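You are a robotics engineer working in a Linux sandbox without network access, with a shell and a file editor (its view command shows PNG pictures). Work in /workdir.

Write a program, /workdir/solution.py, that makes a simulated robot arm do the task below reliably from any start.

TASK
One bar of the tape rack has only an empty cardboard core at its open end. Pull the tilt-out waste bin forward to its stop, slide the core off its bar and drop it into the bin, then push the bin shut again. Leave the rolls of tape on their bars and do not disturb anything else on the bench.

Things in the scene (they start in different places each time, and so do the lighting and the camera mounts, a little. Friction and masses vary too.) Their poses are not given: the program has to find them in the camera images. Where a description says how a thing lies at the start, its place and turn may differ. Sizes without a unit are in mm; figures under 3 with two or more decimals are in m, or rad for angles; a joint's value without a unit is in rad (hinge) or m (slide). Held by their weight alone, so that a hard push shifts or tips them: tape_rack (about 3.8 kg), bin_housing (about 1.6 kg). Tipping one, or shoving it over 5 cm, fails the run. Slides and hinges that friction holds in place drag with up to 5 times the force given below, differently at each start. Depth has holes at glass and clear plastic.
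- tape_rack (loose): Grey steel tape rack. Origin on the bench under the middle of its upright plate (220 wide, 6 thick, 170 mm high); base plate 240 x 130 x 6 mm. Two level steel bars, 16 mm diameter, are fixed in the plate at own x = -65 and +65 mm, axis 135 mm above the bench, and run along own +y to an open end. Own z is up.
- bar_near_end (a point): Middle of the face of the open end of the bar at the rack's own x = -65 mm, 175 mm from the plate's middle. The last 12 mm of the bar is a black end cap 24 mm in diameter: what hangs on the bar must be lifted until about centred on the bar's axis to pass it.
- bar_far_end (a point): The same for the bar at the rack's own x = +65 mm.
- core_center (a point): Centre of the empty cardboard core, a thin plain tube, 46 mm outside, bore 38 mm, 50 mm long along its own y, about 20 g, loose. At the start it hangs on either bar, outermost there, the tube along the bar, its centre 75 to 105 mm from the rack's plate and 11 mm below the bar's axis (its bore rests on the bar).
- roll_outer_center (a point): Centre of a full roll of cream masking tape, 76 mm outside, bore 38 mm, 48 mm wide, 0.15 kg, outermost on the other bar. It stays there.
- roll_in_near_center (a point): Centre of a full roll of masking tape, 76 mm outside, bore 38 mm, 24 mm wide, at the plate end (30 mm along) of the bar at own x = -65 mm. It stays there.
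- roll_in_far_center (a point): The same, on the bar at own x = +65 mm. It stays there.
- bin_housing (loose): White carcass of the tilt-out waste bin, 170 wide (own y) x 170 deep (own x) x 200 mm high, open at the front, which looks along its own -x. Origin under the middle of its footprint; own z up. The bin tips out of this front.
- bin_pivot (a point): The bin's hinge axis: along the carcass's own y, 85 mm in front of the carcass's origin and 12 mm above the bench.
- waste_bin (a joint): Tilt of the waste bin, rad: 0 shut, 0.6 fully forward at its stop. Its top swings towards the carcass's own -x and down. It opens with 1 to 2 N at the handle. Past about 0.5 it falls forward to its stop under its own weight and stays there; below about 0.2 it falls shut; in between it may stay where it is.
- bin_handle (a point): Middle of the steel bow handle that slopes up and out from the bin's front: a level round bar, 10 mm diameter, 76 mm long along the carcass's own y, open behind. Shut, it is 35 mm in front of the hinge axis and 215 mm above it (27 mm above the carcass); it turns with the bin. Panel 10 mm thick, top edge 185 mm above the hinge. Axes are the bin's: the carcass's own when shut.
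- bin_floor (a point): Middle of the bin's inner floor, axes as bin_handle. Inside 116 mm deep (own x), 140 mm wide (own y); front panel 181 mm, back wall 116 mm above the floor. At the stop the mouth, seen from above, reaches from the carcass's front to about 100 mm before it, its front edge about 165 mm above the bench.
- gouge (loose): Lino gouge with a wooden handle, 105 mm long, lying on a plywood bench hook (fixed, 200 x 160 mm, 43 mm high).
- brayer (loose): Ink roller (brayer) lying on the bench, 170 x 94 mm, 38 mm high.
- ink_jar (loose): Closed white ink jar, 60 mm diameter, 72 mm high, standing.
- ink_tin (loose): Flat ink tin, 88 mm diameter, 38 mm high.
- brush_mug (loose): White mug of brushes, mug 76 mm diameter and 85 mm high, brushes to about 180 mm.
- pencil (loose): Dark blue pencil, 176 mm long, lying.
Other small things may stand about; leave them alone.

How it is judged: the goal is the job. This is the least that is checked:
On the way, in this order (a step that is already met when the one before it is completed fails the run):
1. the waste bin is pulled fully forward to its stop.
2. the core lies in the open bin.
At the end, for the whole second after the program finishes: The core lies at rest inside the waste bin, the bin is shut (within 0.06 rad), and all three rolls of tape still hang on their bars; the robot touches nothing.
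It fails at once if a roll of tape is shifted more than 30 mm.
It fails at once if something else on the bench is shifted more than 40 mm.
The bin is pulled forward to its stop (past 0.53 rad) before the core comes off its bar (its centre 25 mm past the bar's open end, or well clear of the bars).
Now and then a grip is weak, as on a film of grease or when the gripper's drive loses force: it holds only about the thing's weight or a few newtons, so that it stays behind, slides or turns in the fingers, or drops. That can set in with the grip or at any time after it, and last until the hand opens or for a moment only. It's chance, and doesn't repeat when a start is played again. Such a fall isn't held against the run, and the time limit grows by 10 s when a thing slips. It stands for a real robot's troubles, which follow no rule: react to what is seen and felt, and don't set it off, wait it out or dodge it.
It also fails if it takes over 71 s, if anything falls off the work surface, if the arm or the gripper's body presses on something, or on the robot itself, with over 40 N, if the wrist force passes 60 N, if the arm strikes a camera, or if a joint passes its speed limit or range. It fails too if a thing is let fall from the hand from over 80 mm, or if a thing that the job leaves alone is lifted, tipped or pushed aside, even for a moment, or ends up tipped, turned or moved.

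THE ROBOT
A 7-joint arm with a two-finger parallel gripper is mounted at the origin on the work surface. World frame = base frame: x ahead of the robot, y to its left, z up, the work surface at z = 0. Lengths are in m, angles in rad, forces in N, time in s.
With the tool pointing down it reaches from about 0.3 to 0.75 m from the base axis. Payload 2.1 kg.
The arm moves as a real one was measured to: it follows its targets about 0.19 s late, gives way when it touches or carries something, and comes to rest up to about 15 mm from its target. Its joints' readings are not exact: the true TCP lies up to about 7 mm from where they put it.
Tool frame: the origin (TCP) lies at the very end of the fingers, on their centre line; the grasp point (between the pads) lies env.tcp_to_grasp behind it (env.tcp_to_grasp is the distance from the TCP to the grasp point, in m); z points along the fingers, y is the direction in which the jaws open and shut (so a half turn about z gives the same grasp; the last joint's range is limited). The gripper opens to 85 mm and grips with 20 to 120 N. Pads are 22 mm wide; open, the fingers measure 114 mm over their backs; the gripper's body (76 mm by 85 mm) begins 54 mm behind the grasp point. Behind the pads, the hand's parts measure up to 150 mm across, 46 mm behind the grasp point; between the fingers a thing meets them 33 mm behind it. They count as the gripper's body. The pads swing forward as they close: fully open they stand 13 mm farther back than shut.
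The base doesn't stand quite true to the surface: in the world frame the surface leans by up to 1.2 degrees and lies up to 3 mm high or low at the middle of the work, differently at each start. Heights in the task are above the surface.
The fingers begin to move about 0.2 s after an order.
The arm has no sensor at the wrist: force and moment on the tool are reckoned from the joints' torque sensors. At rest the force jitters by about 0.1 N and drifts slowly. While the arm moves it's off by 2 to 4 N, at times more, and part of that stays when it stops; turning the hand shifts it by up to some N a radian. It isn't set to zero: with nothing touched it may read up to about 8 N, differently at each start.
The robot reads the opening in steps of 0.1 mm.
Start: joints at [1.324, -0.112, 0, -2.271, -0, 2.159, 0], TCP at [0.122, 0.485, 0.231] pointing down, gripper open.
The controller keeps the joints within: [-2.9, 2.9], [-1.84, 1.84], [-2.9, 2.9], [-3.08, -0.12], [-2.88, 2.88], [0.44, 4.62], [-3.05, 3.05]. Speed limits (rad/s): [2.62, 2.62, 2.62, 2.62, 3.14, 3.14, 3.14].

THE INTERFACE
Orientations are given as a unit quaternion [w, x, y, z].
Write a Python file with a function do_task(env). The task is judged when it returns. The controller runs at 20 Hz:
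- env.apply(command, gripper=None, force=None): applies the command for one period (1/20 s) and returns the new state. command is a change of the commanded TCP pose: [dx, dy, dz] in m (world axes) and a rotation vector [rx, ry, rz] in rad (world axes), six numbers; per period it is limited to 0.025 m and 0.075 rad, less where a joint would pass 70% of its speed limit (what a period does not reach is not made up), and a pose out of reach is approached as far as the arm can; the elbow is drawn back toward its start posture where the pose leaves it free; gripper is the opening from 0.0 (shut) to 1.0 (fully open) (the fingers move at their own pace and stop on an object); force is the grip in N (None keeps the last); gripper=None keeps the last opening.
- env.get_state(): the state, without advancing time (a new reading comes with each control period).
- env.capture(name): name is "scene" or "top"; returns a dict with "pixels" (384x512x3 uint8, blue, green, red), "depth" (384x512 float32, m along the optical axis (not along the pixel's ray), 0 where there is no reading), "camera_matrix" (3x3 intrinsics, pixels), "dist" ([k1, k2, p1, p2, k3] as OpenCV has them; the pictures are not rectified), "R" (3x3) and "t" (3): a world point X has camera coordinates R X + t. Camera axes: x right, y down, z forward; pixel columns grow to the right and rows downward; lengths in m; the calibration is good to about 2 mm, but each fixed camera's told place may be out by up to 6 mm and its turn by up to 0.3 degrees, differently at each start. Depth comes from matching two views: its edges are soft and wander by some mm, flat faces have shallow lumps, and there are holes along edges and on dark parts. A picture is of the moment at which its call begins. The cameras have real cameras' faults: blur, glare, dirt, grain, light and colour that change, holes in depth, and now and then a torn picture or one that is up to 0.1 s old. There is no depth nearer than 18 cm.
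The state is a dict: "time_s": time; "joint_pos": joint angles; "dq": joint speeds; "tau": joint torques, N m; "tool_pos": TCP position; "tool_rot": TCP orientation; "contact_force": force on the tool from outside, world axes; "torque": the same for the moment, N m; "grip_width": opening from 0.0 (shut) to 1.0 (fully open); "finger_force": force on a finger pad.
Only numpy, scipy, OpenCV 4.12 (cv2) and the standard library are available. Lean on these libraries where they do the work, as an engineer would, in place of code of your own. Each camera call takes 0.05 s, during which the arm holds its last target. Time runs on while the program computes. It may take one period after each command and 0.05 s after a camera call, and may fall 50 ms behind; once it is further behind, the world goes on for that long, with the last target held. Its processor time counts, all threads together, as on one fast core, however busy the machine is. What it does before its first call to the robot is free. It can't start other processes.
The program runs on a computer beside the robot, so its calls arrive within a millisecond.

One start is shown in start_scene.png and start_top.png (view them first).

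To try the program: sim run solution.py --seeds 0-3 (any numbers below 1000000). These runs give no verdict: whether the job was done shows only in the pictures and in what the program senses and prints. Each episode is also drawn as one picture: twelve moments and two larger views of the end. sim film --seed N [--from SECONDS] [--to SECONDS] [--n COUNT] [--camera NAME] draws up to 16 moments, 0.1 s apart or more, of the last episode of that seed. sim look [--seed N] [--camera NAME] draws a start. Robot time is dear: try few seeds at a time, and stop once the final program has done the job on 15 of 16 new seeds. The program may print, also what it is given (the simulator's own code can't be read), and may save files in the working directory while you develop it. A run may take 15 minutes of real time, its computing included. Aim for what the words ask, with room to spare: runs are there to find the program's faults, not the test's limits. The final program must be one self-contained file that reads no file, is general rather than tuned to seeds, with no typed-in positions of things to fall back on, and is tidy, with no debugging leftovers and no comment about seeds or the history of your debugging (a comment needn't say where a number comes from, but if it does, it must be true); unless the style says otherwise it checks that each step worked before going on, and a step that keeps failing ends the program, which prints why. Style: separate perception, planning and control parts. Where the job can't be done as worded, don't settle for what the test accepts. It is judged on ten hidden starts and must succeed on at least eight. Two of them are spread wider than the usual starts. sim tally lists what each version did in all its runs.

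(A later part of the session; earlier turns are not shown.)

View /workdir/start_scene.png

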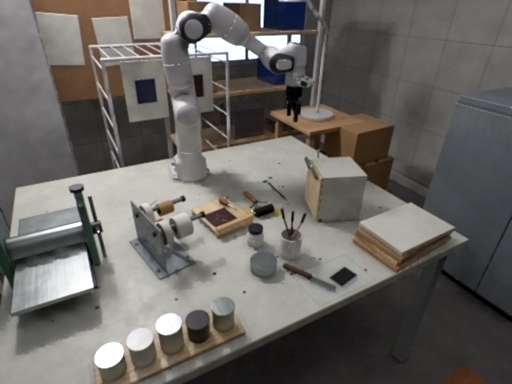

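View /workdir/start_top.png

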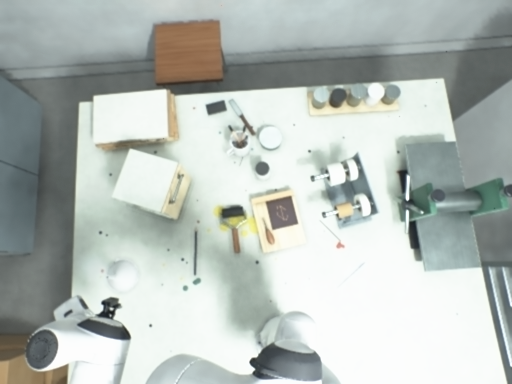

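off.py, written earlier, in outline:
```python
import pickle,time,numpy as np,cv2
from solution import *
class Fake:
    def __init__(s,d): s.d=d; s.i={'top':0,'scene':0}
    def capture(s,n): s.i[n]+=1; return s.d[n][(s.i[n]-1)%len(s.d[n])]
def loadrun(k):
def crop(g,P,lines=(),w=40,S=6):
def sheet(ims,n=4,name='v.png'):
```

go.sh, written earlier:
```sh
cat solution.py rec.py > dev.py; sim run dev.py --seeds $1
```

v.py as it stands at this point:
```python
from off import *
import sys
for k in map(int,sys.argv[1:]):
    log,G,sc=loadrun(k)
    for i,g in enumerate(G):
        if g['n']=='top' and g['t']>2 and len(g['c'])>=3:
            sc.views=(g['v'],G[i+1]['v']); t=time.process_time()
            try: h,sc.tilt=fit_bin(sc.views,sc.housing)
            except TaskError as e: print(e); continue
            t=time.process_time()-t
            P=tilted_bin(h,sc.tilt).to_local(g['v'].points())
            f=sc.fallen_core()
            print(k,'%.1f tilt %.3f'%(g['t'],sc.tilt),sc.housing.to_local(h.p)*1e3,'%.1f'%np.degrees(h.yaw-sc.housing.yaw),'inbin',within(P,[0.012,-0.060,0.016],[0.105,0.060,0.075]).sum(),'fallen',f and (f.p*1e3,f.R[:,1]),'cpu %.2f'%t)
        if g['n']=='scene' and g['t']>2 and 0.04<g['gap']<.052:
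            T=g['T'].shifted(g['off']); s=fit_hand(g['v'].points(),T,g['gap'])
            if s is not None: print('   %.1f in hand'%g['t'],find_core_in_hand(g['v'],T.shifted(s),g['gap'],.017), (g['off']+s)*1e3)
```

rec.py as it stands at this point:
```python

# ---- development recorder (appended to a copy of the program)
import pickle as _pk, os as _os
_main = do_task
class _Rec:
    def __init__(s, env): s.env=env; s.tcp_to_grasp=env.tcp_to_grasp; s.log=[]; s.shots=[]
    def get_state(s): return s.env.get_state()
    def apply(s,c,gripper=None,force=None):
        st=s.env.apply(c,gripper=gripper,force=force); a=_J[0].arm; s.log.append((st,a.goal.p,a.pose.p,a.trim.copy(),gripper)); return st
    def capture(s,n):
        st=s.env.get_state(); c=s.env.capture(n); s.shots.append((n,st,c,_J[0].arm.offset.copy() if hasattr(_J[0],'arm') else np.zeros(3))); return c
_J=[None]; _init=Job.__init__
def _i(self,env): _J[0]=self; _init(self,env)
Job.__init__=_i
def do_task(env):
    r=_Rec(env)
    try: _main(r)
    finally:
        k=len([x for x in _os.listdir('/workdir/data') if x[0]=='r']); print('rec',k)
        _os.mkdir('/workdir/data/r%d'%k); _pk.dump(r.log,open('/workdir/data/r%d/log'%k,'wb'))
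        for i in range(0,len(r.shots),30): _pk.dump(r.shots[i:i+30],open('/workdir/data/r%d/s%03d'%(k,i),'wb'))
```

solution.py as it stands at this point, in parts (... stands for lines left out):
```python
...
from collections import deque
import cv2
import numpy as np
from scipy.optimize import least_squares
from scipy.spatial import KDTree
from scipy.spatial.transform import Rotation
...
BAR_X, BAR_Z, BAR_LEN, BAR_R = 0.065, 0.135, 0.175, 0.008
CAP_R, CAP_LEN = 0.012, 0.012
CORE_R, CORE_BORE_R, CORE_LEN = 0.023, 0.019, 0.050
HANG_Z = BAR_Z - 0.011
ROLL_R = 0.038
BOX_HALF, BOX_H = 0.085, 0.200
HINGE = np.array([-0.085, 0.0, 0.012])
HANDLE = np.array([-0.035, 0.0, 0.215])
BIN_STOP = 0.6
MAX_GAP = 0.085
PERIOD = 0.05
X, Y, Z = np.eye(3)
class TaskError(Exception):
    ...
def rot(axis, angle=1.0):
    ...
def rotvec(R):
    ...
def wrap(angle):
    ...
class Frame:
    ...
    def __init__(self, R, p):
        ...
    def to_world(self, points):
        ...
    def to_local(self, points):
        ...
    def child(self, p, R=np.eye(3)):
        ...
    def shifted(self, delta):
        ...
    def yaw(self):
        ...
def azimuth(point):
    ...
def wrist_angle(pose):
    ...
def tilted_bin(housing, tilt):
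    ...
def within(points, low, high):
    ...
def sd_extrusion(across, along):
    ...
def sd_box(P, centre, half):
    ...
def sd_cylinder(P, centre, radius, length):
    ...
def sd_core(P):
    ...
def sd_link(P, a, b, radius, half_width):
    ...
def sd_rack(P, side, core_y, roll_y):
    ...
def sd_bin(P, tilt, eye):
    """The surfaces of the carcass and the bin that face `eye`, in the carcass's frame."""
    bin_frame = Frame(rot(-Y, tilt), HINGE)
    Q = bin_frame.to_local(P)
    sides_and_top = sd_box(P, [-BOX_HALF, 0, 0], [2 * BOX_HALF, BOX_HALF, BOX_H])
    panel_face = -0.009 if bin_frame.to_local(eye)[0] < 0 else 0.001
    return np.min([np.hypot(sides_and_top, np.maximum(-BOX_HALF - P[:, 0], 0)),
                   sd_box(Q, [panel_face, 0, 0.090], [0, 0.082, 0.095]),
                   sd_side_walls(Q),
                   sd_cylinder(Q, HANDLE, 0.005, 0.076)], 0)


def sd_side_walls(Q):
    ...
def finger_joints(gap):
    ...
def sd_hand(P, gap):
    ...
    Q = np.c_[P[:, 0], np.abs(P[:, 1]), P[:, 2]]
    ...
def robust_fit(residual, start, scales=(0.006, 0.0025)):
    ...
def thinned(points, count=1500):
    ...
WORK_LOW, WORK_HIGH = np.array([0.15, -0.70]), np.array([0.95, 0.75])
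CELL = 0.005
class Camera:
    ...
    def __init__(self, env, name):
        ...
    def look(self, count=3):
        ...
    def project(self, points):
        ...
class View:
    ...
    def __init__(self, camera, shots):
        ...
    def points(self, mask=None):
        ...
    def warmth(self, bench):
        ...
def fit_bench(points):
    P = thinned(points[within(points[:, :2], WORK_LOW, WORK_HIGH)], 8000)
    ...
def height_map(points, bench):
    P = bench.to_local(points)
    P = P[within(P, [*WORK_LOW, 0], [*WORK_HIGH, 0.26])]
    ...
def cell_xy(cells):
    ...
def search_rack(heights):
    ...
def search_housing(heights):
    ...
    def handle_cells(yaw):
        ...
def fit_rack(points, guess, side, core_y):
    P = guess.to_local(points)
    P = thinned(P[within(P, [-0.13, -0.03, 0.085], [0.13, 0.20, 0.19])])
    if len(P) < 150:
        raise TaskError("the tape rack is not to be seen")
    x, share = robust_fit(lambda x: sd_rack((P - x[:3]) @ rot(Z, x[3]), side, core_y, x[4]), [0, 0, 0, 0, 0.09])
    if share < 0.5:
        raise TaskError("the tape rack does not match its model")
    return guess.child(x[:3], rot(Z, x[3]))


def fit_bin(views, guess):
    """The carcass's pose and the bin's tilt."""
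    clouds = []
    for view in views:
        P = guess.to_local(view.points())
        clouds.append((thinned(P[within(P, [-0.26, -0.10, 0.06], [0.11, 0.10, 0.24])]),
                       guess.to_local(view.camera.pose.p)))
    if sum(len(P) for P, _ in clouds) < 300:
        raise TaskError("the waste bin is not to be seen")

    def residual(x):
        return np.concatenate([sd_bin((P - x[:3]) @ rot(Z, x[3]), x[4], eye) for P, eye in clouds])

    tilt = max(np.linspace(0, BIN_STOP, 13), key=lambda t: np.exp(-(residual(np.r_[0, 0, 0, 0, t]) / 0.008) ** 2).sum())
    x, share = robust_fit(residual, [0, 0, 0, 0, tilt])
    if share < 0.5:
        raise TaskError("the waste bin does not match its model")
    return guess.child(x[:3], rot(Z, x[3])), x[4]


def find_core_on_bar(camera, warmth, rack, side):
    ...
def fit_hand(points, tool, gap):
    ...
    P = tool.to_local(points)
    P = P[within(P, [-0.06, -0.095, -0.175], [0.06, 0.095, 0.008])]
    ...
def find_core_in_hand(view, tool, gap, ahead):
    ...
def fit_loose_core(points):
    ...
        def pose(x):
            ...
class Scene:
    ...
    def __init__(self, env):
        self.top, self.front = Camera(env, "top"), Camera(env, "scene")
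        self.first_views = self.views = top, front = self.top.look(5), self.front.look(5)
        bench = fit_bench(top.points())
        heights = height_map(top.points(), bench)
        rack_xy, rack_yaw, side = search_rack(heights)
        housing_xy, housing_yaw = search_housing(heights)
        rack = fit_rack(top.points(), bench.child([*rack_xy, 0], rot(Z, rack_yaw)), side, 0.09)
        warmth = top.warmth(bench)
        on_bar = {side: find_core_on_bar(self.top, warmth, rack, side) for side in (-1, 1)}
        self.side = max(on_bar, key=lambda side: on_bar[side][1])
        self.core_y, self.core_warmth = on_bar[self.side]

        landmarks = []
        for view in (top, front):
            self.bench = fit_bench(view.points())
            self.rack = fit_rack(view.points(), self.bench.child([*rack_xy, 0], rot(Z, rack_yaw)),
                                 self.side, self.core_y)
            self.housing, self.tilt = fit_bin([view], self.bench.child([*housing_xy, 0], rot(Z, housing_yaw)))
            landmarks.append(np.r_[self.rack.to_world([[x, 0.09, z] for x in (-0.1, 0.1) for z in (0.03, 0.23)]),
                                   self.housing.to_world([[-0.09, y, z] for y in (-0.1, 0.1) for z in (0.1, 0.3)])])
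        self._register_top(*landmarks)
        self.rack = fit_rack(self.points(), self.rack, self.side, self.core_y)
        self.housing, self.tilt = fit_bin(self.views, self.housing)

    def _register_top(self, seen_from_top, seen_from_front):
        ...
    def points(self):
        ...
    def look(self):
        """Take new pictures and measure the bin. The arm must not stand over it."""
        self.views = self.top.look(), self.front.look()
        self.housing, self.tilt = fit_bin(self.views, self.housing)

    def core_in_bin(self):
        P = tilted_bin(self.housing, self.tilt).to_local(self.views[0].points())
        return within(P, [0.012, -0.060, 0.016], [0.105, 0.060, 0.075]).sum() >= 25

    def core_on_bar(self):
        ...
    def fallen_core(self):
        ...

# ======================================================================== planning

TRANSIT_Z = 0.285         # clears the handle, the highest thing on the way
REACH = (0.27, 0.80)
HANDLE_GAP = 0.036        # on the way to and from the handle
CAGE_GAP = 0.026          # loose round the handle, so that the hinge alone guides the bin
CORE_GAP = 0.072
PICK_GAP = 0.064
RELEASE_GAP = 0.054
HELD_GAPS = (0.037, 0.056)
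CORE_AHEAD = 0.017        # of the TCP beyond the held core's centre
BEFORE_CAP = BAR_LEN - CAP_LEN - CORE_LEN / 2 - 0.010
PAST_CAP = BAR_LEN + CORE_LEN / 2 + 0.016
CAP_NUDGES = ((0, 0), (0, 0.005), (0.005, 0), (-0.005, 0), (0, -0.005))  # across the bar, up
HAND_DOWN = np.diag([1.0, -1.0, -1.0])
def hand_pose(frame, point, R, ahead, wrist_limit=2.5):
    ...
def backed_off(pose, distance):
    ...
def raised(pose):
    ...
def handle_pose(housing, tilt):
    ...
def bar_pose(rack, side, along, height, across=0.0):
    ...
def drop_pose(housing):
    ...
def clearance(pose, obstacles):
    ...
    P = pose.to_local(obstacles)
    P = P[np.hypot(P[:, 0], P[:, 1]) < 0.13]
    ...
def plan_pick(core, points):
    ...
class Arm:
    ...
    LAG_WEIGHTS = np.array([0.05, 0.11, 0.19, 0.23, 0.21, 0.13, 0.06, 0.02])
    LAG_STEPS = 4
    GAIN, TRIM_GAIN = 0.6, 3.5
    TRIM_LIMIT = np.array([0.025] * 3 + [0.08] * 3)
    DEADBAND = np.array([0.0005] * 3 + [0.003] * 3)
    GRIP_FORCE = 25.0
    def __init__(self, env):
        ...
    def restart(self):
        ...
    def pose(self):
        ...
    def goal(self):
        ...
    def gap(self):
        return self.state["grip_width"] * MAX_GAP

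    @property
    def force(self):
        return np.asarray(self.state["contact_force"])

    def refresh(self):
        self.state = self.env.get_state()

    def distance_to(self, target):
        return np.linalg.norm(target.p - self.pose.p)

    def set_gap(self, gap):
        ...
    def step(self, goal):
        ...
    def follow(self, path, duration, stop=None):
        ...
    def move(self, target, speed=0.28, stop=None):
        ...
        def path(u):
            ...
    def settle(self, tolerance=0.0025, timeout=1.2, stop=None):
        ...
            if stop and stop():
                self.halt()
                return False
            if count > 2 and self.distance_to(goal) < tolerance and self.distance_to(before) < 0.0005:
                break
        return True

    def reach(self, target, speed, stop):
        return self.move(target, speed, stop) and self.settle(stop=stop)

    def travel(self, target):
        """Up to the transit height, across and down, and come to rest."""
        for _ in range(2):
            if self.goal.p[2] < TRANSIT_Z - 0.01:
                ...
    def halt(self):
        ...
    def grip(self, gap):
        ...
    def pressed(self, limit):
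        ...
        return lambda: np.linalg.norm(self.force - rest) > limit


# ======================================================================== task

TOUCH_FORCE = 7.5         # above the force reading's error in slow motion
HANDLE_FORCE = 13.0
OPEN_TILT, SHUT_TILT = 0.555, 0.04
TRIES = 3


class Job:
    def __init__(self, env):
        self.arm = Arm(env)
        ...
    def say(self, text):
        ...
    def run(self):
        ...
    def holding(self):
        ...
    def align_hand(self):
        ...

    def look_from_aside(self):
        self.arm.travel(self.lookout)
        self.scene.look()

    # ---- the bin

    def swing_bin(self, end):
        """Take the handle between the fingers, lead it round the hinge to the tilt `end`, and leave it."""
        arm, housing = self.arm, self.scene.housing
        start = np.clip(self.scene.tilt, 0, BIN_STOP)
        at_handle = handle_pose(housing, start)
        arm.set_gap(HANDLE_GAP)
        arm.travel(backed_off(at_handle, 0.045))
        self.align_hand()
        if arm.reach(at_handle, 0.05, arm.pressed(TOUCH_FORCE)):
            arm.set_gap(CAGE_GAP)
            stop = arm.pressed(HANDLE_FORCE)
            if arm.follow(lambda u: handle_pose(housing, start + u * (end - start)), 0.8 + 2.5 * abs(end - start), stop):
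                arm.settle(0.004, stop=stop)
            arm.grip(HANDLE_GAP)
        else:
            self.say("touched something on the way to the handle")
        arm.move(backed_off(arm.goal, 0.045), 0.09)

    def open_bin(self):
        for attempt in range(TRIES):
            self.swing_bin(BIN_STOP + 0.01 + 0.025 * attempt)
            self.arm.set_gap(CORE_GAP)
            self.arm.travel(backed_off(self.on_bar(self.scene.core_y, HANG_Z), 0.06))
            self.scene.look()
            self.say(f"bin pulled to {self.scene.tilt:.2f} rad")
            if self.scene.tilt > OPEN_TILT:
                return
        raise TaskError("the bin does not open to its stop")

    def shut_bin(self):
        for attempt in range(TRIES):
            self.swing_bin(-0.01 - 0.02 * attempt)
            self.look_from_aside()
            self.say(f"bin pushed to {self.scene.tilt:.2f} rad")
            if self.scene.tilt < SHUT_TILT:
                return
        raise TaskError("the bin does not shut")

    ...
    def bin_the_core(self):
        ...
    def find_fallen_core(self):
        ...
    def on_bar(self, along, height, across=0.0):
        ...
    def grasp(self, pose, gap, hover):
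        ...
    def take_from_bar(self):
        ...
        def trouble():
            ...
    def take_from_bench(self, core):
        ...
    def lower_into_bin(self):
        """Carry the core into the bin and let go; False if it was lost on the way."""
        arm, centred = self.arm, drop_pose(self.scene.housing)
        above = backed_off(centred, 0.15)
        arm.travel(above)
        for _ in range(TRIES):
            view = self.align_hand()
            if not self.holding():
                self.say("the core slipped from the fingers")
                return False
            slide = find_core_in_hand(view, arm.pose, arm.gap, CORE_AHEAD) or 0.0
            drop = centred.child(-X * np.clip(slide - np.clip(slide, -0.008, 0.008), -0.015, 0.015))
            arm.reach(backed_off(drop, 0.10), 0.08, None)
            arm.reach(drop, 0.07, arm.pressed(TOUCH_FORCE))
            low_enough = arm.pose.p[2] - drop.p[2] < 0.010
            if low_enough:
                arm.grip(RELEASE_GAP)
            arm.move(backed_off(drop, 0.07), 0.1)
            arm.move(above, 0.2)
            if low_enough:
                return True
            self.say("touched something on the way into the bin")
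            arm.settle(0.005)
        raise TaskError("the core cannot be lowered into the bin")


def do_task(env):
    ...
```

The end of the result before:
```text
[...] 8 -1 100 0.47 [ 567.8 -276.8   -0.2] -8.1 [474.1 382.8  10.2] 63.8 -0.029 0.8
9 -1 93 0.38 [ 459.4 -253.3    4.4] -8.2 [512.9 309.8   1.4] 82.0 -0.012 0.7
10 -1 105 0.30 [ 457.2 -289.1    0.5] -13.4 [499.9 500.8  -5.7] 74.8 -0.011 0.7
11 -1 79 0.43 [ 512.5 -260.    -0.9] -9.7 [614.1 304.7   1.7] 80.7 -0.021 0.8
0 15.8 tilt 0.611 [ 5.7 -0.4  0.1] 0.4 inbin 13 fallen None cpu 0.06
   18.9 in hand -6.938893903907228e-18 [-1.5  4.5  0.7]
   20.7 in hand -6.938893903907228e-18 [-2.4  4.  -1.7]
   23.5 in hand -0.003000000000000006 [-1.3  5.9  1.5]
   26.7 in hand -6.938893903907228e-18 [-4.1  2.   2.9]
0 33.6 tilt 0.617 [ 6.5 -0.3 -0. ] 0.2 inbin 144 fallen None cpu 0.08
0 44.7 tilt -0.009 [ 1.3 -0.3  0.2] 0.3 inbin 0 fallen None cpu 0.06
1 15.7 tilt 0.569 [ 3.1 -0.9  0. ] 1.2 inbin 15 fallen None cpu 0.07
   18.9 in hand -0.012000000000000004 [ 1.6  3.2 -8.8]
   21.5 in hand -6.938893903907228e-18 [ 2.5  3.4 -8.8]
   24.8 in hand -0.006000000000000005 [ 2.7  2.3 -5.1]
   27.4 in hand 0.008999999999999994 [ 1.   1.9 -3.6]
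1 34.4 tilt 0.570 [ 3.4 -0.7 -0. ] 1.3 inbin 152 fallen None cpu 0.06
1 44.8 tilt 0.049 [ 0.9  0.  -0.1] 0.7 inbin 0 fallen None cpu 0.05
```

```bash
cd /workdir; export OMP_NUM_THREADS=1 OPENBLAS_NUM_THREADS=1; cat > w.py <<'E'
from off import *
ims=[]
for k in (0,1):
    log,G,sc=loadrun(k)
    S=[g for g in G if g['n']=='scene' and len(g['c'])>=3]
    for g,tl in((S[0],0),(S[-1],0),(S[-3],.6)):
        ims.append(crop(g,sc.housing.to_world([-.12,0,.15]),[tilted_bin(sc.housing,tl).to_world([[-.01,-.082,0],[-.01,-.082,.185],[-.01,.082,.185]])] if tl else [],w=36,S=9))
    trace(log,41.5,44,4)
sheet(ims,3)
E
python3 w.py
```

View /workdir/v.png

```text
41.58 [420.1 223.4 209.4] [ -3.7 -12.8  -3.2] trim [2.6 1.4 0.6] F [-1.1 -3.1 -4.2] gap 25.9 ff 0.1
41.77 [423.4 234.8 213.3] [ -3.8 -11.7  -1.9] trim [2.6 1.4 0.2] F [-3.2 -2.8 -3.4] gap 25.9 ff 0.0
41.98 [426.  244.1 216. ] [ -2.9 -10.1  -1.1] trim [ 2.6  1.5 -0.3] F [-3.5 -2.1 -3.5] gap 25.9 ff 0.0
42.17 [427.8 250.4 217.5] [-1.  -7.3 -0.6] trim [ 2.6  1.7 -0.5] F [-3.1 -2.2 -2.4] gap 25.9 ff 0.0
42.38 [428.4 252.6 218. ] [ 1.  -2.5  0.2] trim [ 2.1  1.8 -0.6] F [-2.5 -2.5 -1.4] gap 25.9 ff 0.0
42.58 [428.4 252.6 218. ] [ 2.7  0.2 -0.2] trim [ 1.3  1.8 -0.6] F [-1.7 -2.5 -0.5] gap 25.9 ff 0.0
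42.77 [428.4 252.6 218. ] [ 2.7  0.3 -1. ] trim [ 0.1  1.8 -0.4] F [-2.  -2.6 -0.6] gap 25.9 ff 0.0
42.98 [428.4 252.6 218. ] [ 2.2  1.  -1.1] trim [-0.8  1.7 -0.1] F [-1.8 -3.  -0.7] gap 25.9 ff 0.0
43.17 [428.4 252.6 218. ] [ 1.7  1.8 -1.2] trim [-1.5  1.2  0.2] F [-1.8 -3.1 -1. ] gap 25.9 ff 0.0
43.38 [428.4 252.6 218. ] [ 1.5  2.1 -1.1] trim [-2.   0.5  0.5] F [-1.8 -3.1 -1.2] gap 25.9 ff 0.0
43.58 [428.4 252.6 218. ] [ 1.7  1.6 -1.1] trim [-2.6 -0.2  0.8] F [-1.7 -2.3 -0.9] gap 25.9 ff 0.0
43.77 [428.4 252.6 218. ] [ 1.9  1.2 -1.2] trim [-3.2 -0.6  1.2] F [-1.7 -1.9 -0.8] gap 25.9 ff 0.0
43.98 [428.4 252.6 218. ] [ 1.9  1.1 -1.1] trim [-4.  -0.9  1.5] F [-1.7 -2.1 -1. ] gap 36.0 ff 0.0
41.63 [525.3 235.8 184.9] [  5.9 -16.1 -14. ] trim [3.3 3.7 2.1] F [-3.9 -5.2 -2.6] gap 25.9 ff 0.6
41.83 [523.9 249.3 191.9] [  6.  -14.6 -10.6] trim [2.2 4.2 3.2] F [-3.3 -5.3 -2.3] gap 25.9 ff 0.4
42.03 [522.5 262.8 197.8] [  6.3 -12.8  -7.7] trim [1.1 4.2 3.7] F [-3.2 -3.4 -2.2] gap 25.9 ff 0.4
42.23 [521.1 275.5 202.3] [  6.4 -11.3  -5.6] trim [-0.2  4.   3.9] F [-3.5 -4.7 -1.9] gap 25.9 ff 0.3
42.43 [520.  286.4 205.4] [ 4.  -9.4 -2.6] trim [-1.2  3.7  3.9] F [-3.  -3.7 -1.7] gap 25.9 ff 0.2
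42.63 [519.1 294.5 207.3] [ 0.4 -7.1  1. ] trim [-1.4  3.4  3.3] F [-3.6 -3.2 -2. ] gap 25.9 ff 0.1
42.83 [518.6 299.  208.2] [-1.7 -3.9  3.6] trim [-0.9  3.3  1.7] F [-4.6 -4.8 -2.4] gap 25.9 ff 0.1
43.03 [518.6 299.6 208.3] [-1.9  0.5  3.4] trim [-0.1  3.1 -0. ] F [-4.9 -4.  -1.1] gap 25.9 ff 0.1
43.23 [518.6 299.6 208.3] [-0.9  2.1  1.1] trim [ 0.4  2.4 -0.7] F [-5.3 -2.8 -0.4] gap 25.9 ff 0.0
43.43 [518.6 299.6 208.3] [-0.4  2.4 -0.6] trim [ 0.4  1.5 -0.7] F [-5.1 -2.5 -0.3] gap 25.9 ff 0.0
43.63 [518.6 299.6 208.3] [ 0.   1.8 -0.7] trim [ 0.4  0.7 -0.6] F [-4.8 -2.3 -0.8] gap 25.9 ff 0.0
43.83 [518.6 299.6 208.3] [ 0.5  0.9 -0.8] trim [ 0.4  0.4 -0.5] F [-4.3 -2.  -1.2] gap 31.9 ff 0.0
```

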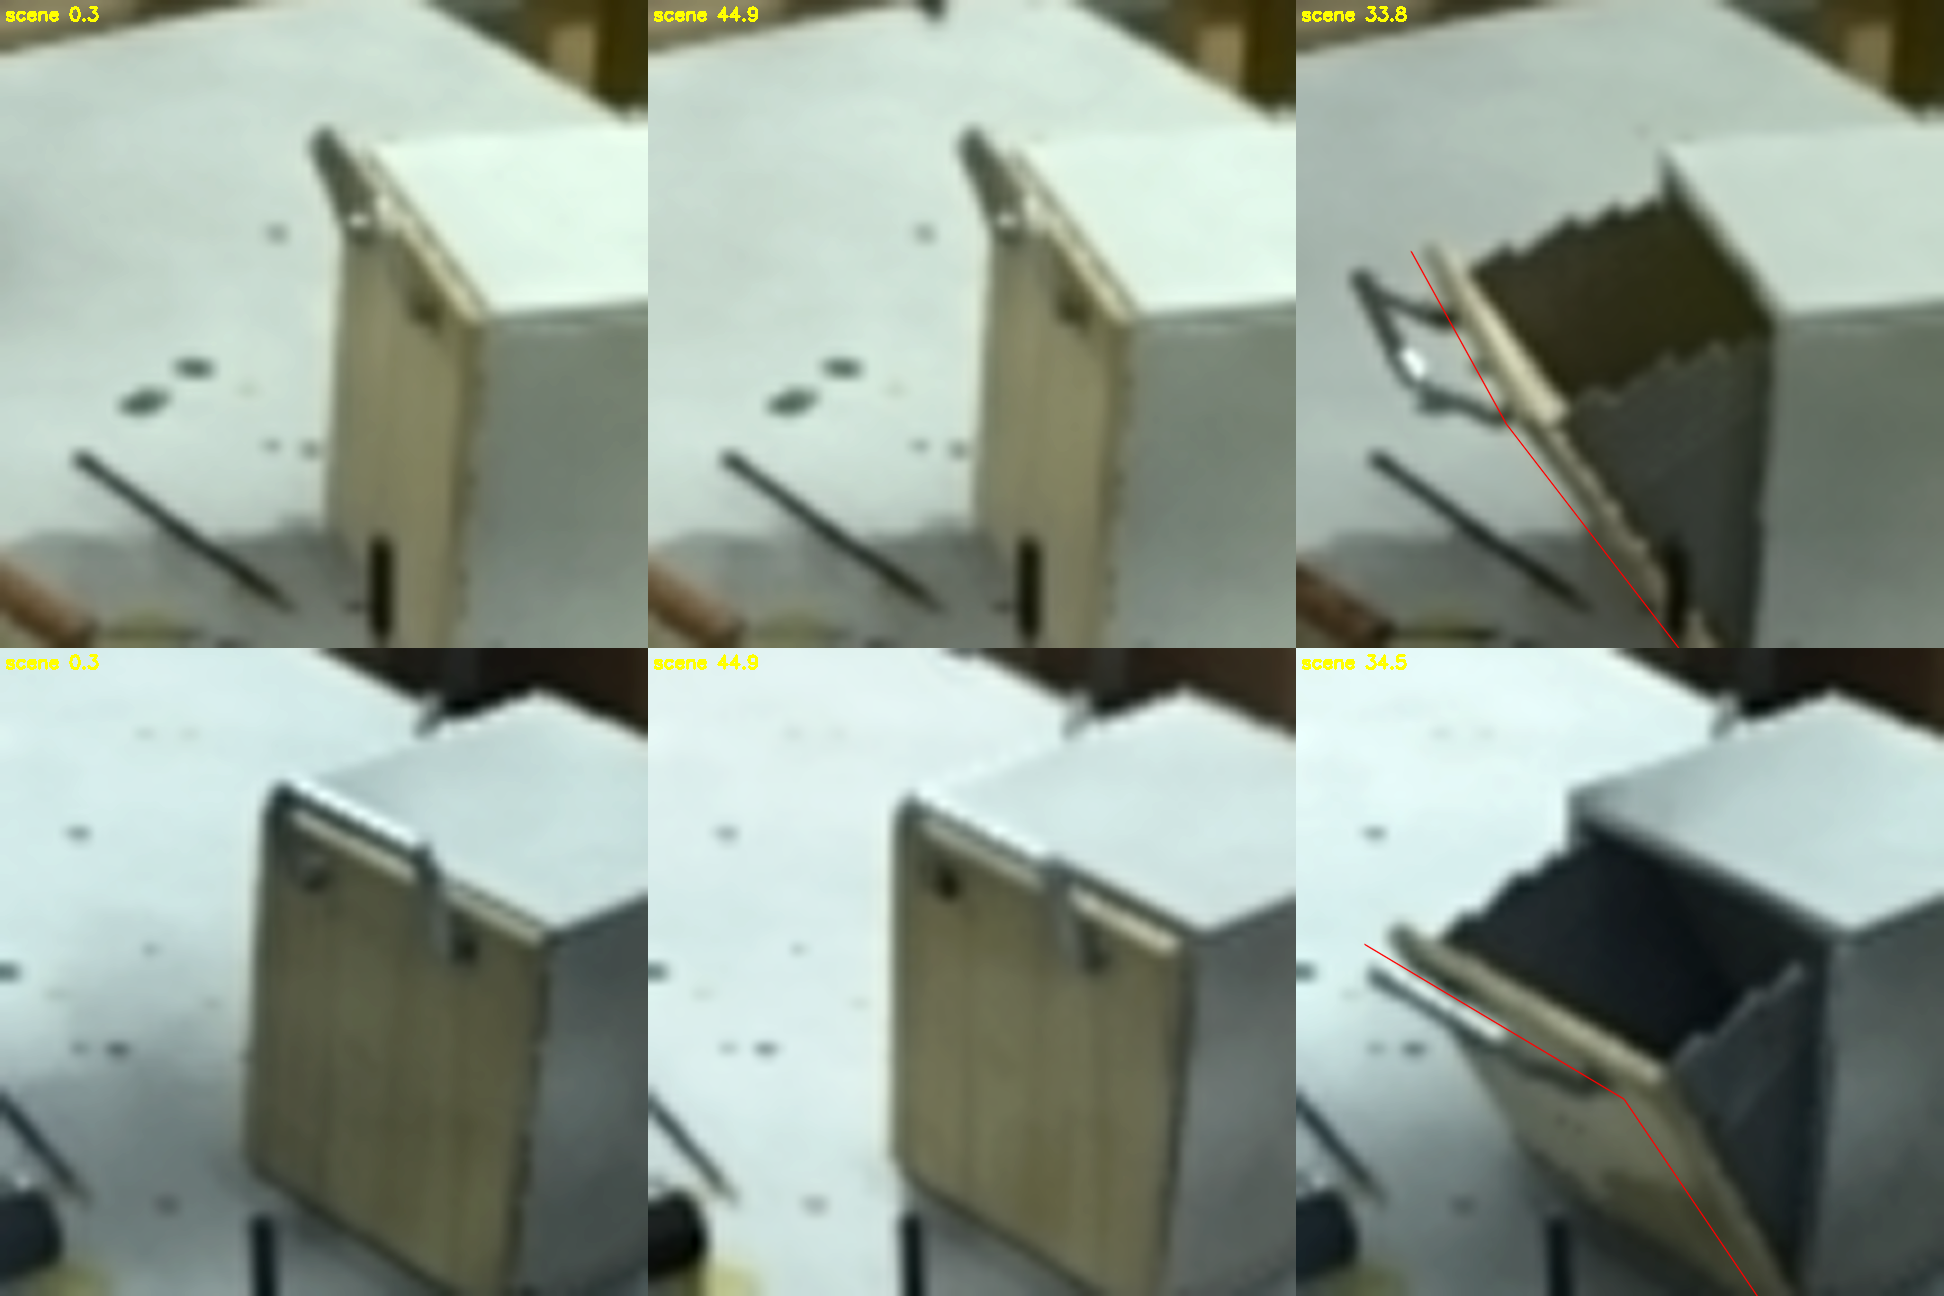

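```bash
cd /workdir; export OMP_NUM_THREADS=1 OPENBLAS_NUM_THREADS=1
cat > ed.py <<'EOF'
s=open('/workdir/solution.py').read()
def between(a,b,new):
    global s
    i=s.index(a); j=s.index(b,i) if b else len(s); s=s[:i]+new+s[j:]
def rep(a,b):
    global s
    assert s.count(a)==1,a
    s=s.replace(a,b)
def save(): open('/workdir/solution.py','w').write(s)
EOF
python3 - <<'EOF'
from ed import *
rep("-0.009 if bin_frame.to_local(eye)[0] < 0 else 0.001","-0.010 if bin_frame.to_local(eye)[0] < 0 else 0.0")
rep('''def fit_bin(views, guess):
    """The carcass's pose and the bin's tilt."""''','''def fit_bin(views, guess, shut=False):
    """The carcass's pose and the bin's tilt, which is held at zero if it is known to be shut."""''')
between("    def residual(x):\n        return np.concatenate([sd_bin","    if share < 0.5",'''    def residual(shift, yaw, tilt):
        return np.concatenate([sd_bin((P - shift) @ rot(Z, yaw), tilt, eye) for P, eye in clouds])

    if shut:
        x, share = robust_fit(lambda x: residual(x[:3], x[3], 0), np.zeros(4))
    else:
        rough = max(np.linspace(0, BIN_STOP, 13), key=lambda t: np.exp(-(residual(0, 0, t) / 0.008) ** 2).sum())
        x, share = robust_fit(lambda x: residual(x[:3], x[3], x[4]), [0, 0, 0, 0, rough])
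''')
rep("rot(Z, x[3])), x[4]\n","rot(Z, x[3])), 0.0 if shut else x[4]\n")
rep("self.housing, self.tilt = fit_bin([view], self.bench.child([*housing_xy, 0], rot(Z, housing_yaw)))","self.housing, _ = fit_bin([view], self.bench.child([*housing_xy, 0], rot(Z, housing_yaw)), shut=True)")
rep('''        self.housing, self.tilt = fit_bin(self.views, self.housing)

    def _reg''','''        self.housing, self.tilt = fit_bin(self.views, self.housing, shut=True)
        _, self.tilt_when_shut = fit_bin(self.views, self.housing)  # soft edges bias the reading

    def _reg''')
rep("[0.012, -0.060, 0.016], [0.105, 0.060, 0.075]).sum() >= 25","[0.016, -0.060, 0.018], [0.105, 0.060, 0.075]).sum() >= 35")
rep('''    def refresh(self):''','''    @property
    def pad_force(self):
        return self.state["finger_force"]

    def refresh(self):''')
between("    def swing_bin(","    def open_bin",'''    def swing_bin(self, end, attempt):
        """Take the handle between the fingers, lead it round the hinge onto the stop at `end`, and leave it.

        Friction may hold the bin just short of a stop, so the last part is a creep until a pad feels it.
        """
        arm, housing = self.arm, self.scene.housing
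        start = np.clip(self.scene.tilt, 0, BIN_STOP)
        onward = 1 if end > 0 else -1
        near = end + onward * (CAGE_SLACK - 0.025)
        beyond = end + onward * (CAGE_SLACK + 0.035 + 0.02 * attempt)

        def arc(first, last):
            return lambda u: handle_pose(housing, first + u * (last - first))

        arm.set_gap(HANDLE_GAP)
        arm.travel(backed_off(handle_pose(housing, start), 0.045))
        self.align_hand()
        if arm.reach(handle_pose(housing, start), 0.05, arm.pressed(TOUCH_FORCE), 0.004):
            arm.set_gap(CAGE_GAP)
            pressed = arm.pressed(HANDLE_FORCE)

            def at_stop():
                return arm.pad_force > STOP_PAD_FORCE * (1 + attempt) or pressed()

            if (arm.follow(arc(start, near), 0.8 + 2.0 * abs(near - start), pressed)
                    and arm.follow(arc(near, beyond), 1.3, at_stop)):
                arm.settle(stop=at_stop)
            arm.grip(HANDLE_GAP)
        else:
            self.say("touched something on the way to the handle")
        arm.move(backed_off(arm.goal, 0.045), 0.09)

''')
rep("self.swing_bin(BIN_STOP + 0.01 + 0.025 * attempt)","self.swing_bin(BIN_STOP, attempt)")
rep("self.swing_bin(-0.01 - 0.02 * attempt)","self.swing_bin(0.0, attempt)")
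rep('''            self.say(f"bin pushed to {self.scene.tilt:.2f} rad")
            if self.scene.tilt < SHUT_TILT:''','''            tilt = self.scene.tilt - self.scene.tilt_when_shut
            self.say(f"bin pushed to {tilt:.2f} rad")
            if tilt < SHUT_TILT:''')
rep("OPEN_TILT, SHUT_TILT = 0.555, 0.04","STOP_PAD_FORCE = 1.2\nOPEN_TILT, SHUT_TILT = 0.565, 0.03")
rep("CORE_GAP = 0.072","CAGE_SLACK = 0.038        # the tilt by which the bin trails the hand because of that\nCORE_GAP = 0.072")
rep('''    def reach(self, target, speed, stop):
        return self.move(target, speed, stop) and self.settle(stop=stop)''','''    def reach(self, target, speed, stop=None, tolerance=0.0025):
        return self.move(target, speed, stop) and self.settle(tolerance, stop=stop)''')
rep("0.10), 0.08, None)","0.10), 0.08)")
rep("arm.reach(drop, 0.07, arm.pressed(TOUCH_FORCE))","arm.reach(drop, 0.07, arm.pressed(TOUCH_FORCE), 0.004)")
save()
EOF
sed -i 's/\[0.012,-0.060,0.016\]/[0.016,-0.060,0.018]/' v.py
sed -i "s/s.log.append((st,a.goal.p,a.pose.p,/s.log.append((st,a.goal.p,st['tool_pos']+a.offset,/" rec.py
python3 v.py 0 1 | grep tilt; sh go.sh 1; sh go.sh 11
```

```text
0 15.8 tilt 0.608 [ 2.4 -0.4  0. ] 0.4 inbin 12 fallen None cpu 0.06
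0 33.6 tilt 0.615 [ 3.5 -0.3 -0. ] 0.2 inbin 123 fallen None cpu 0.07
0 44.7 tilt -0.015 [-2.1 -0.3  0.2] 0.3 inbin 0 fallen None cpu 0.06
1 15.7 tilt 0.570 [ 0.  -0.8  0. ] 1.0 inbin 13 fallen None cpu 0.08
1 34.4 tilt 0.566 [-0.6 -0.7 -0.1] 1.1 inbin 133 fallen None cpu 0.06
1 44.8 tilt 0.042 [-2.1  0.  -0.2] 0.5 inbin 0 fallen None cpu 0.05
seed 1: ran (43.23 s, 0.78 s of it while the program computed)
  peaks (forces smoothed over 0.04 s; joint_speed as a share of its limit): {'wrist_N': 3.35, 'joint_speed': 0.45}
  printed:
    [ 13.5 s] bin pulled to 0.60 rad
    [ 30.1 s] the core lies in the bin
    [ 41.5 s] bin pushed to 0.01 rad
    [ 41.5 s] done: the core is in the bin and the bin is shut
    rec 2
seed 1 drawn, picture: /workdir/pics/film_18_1.png
1 run
seed 11: ran (44.85 s, 0.7 s of it while the program computed)
  peaks (forces smoothed over 0.04 s; joint_speed as a share of its limit): {'wrist_N': 2.99, 'joint_speed': 0.36}
  printed:
    [ 14.5 s] bin pulled to 0.60 rad
    [ 31.8 s] the core lies in the bin
    [ 43.1 s] bin pushed to 0.00 rad
    [ 43.1 s] done: the core is in the bin and the bin is shut
    rec 3
seed 11 drawn, picture: /workdir/pics/film_19_11.png
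1 run
```

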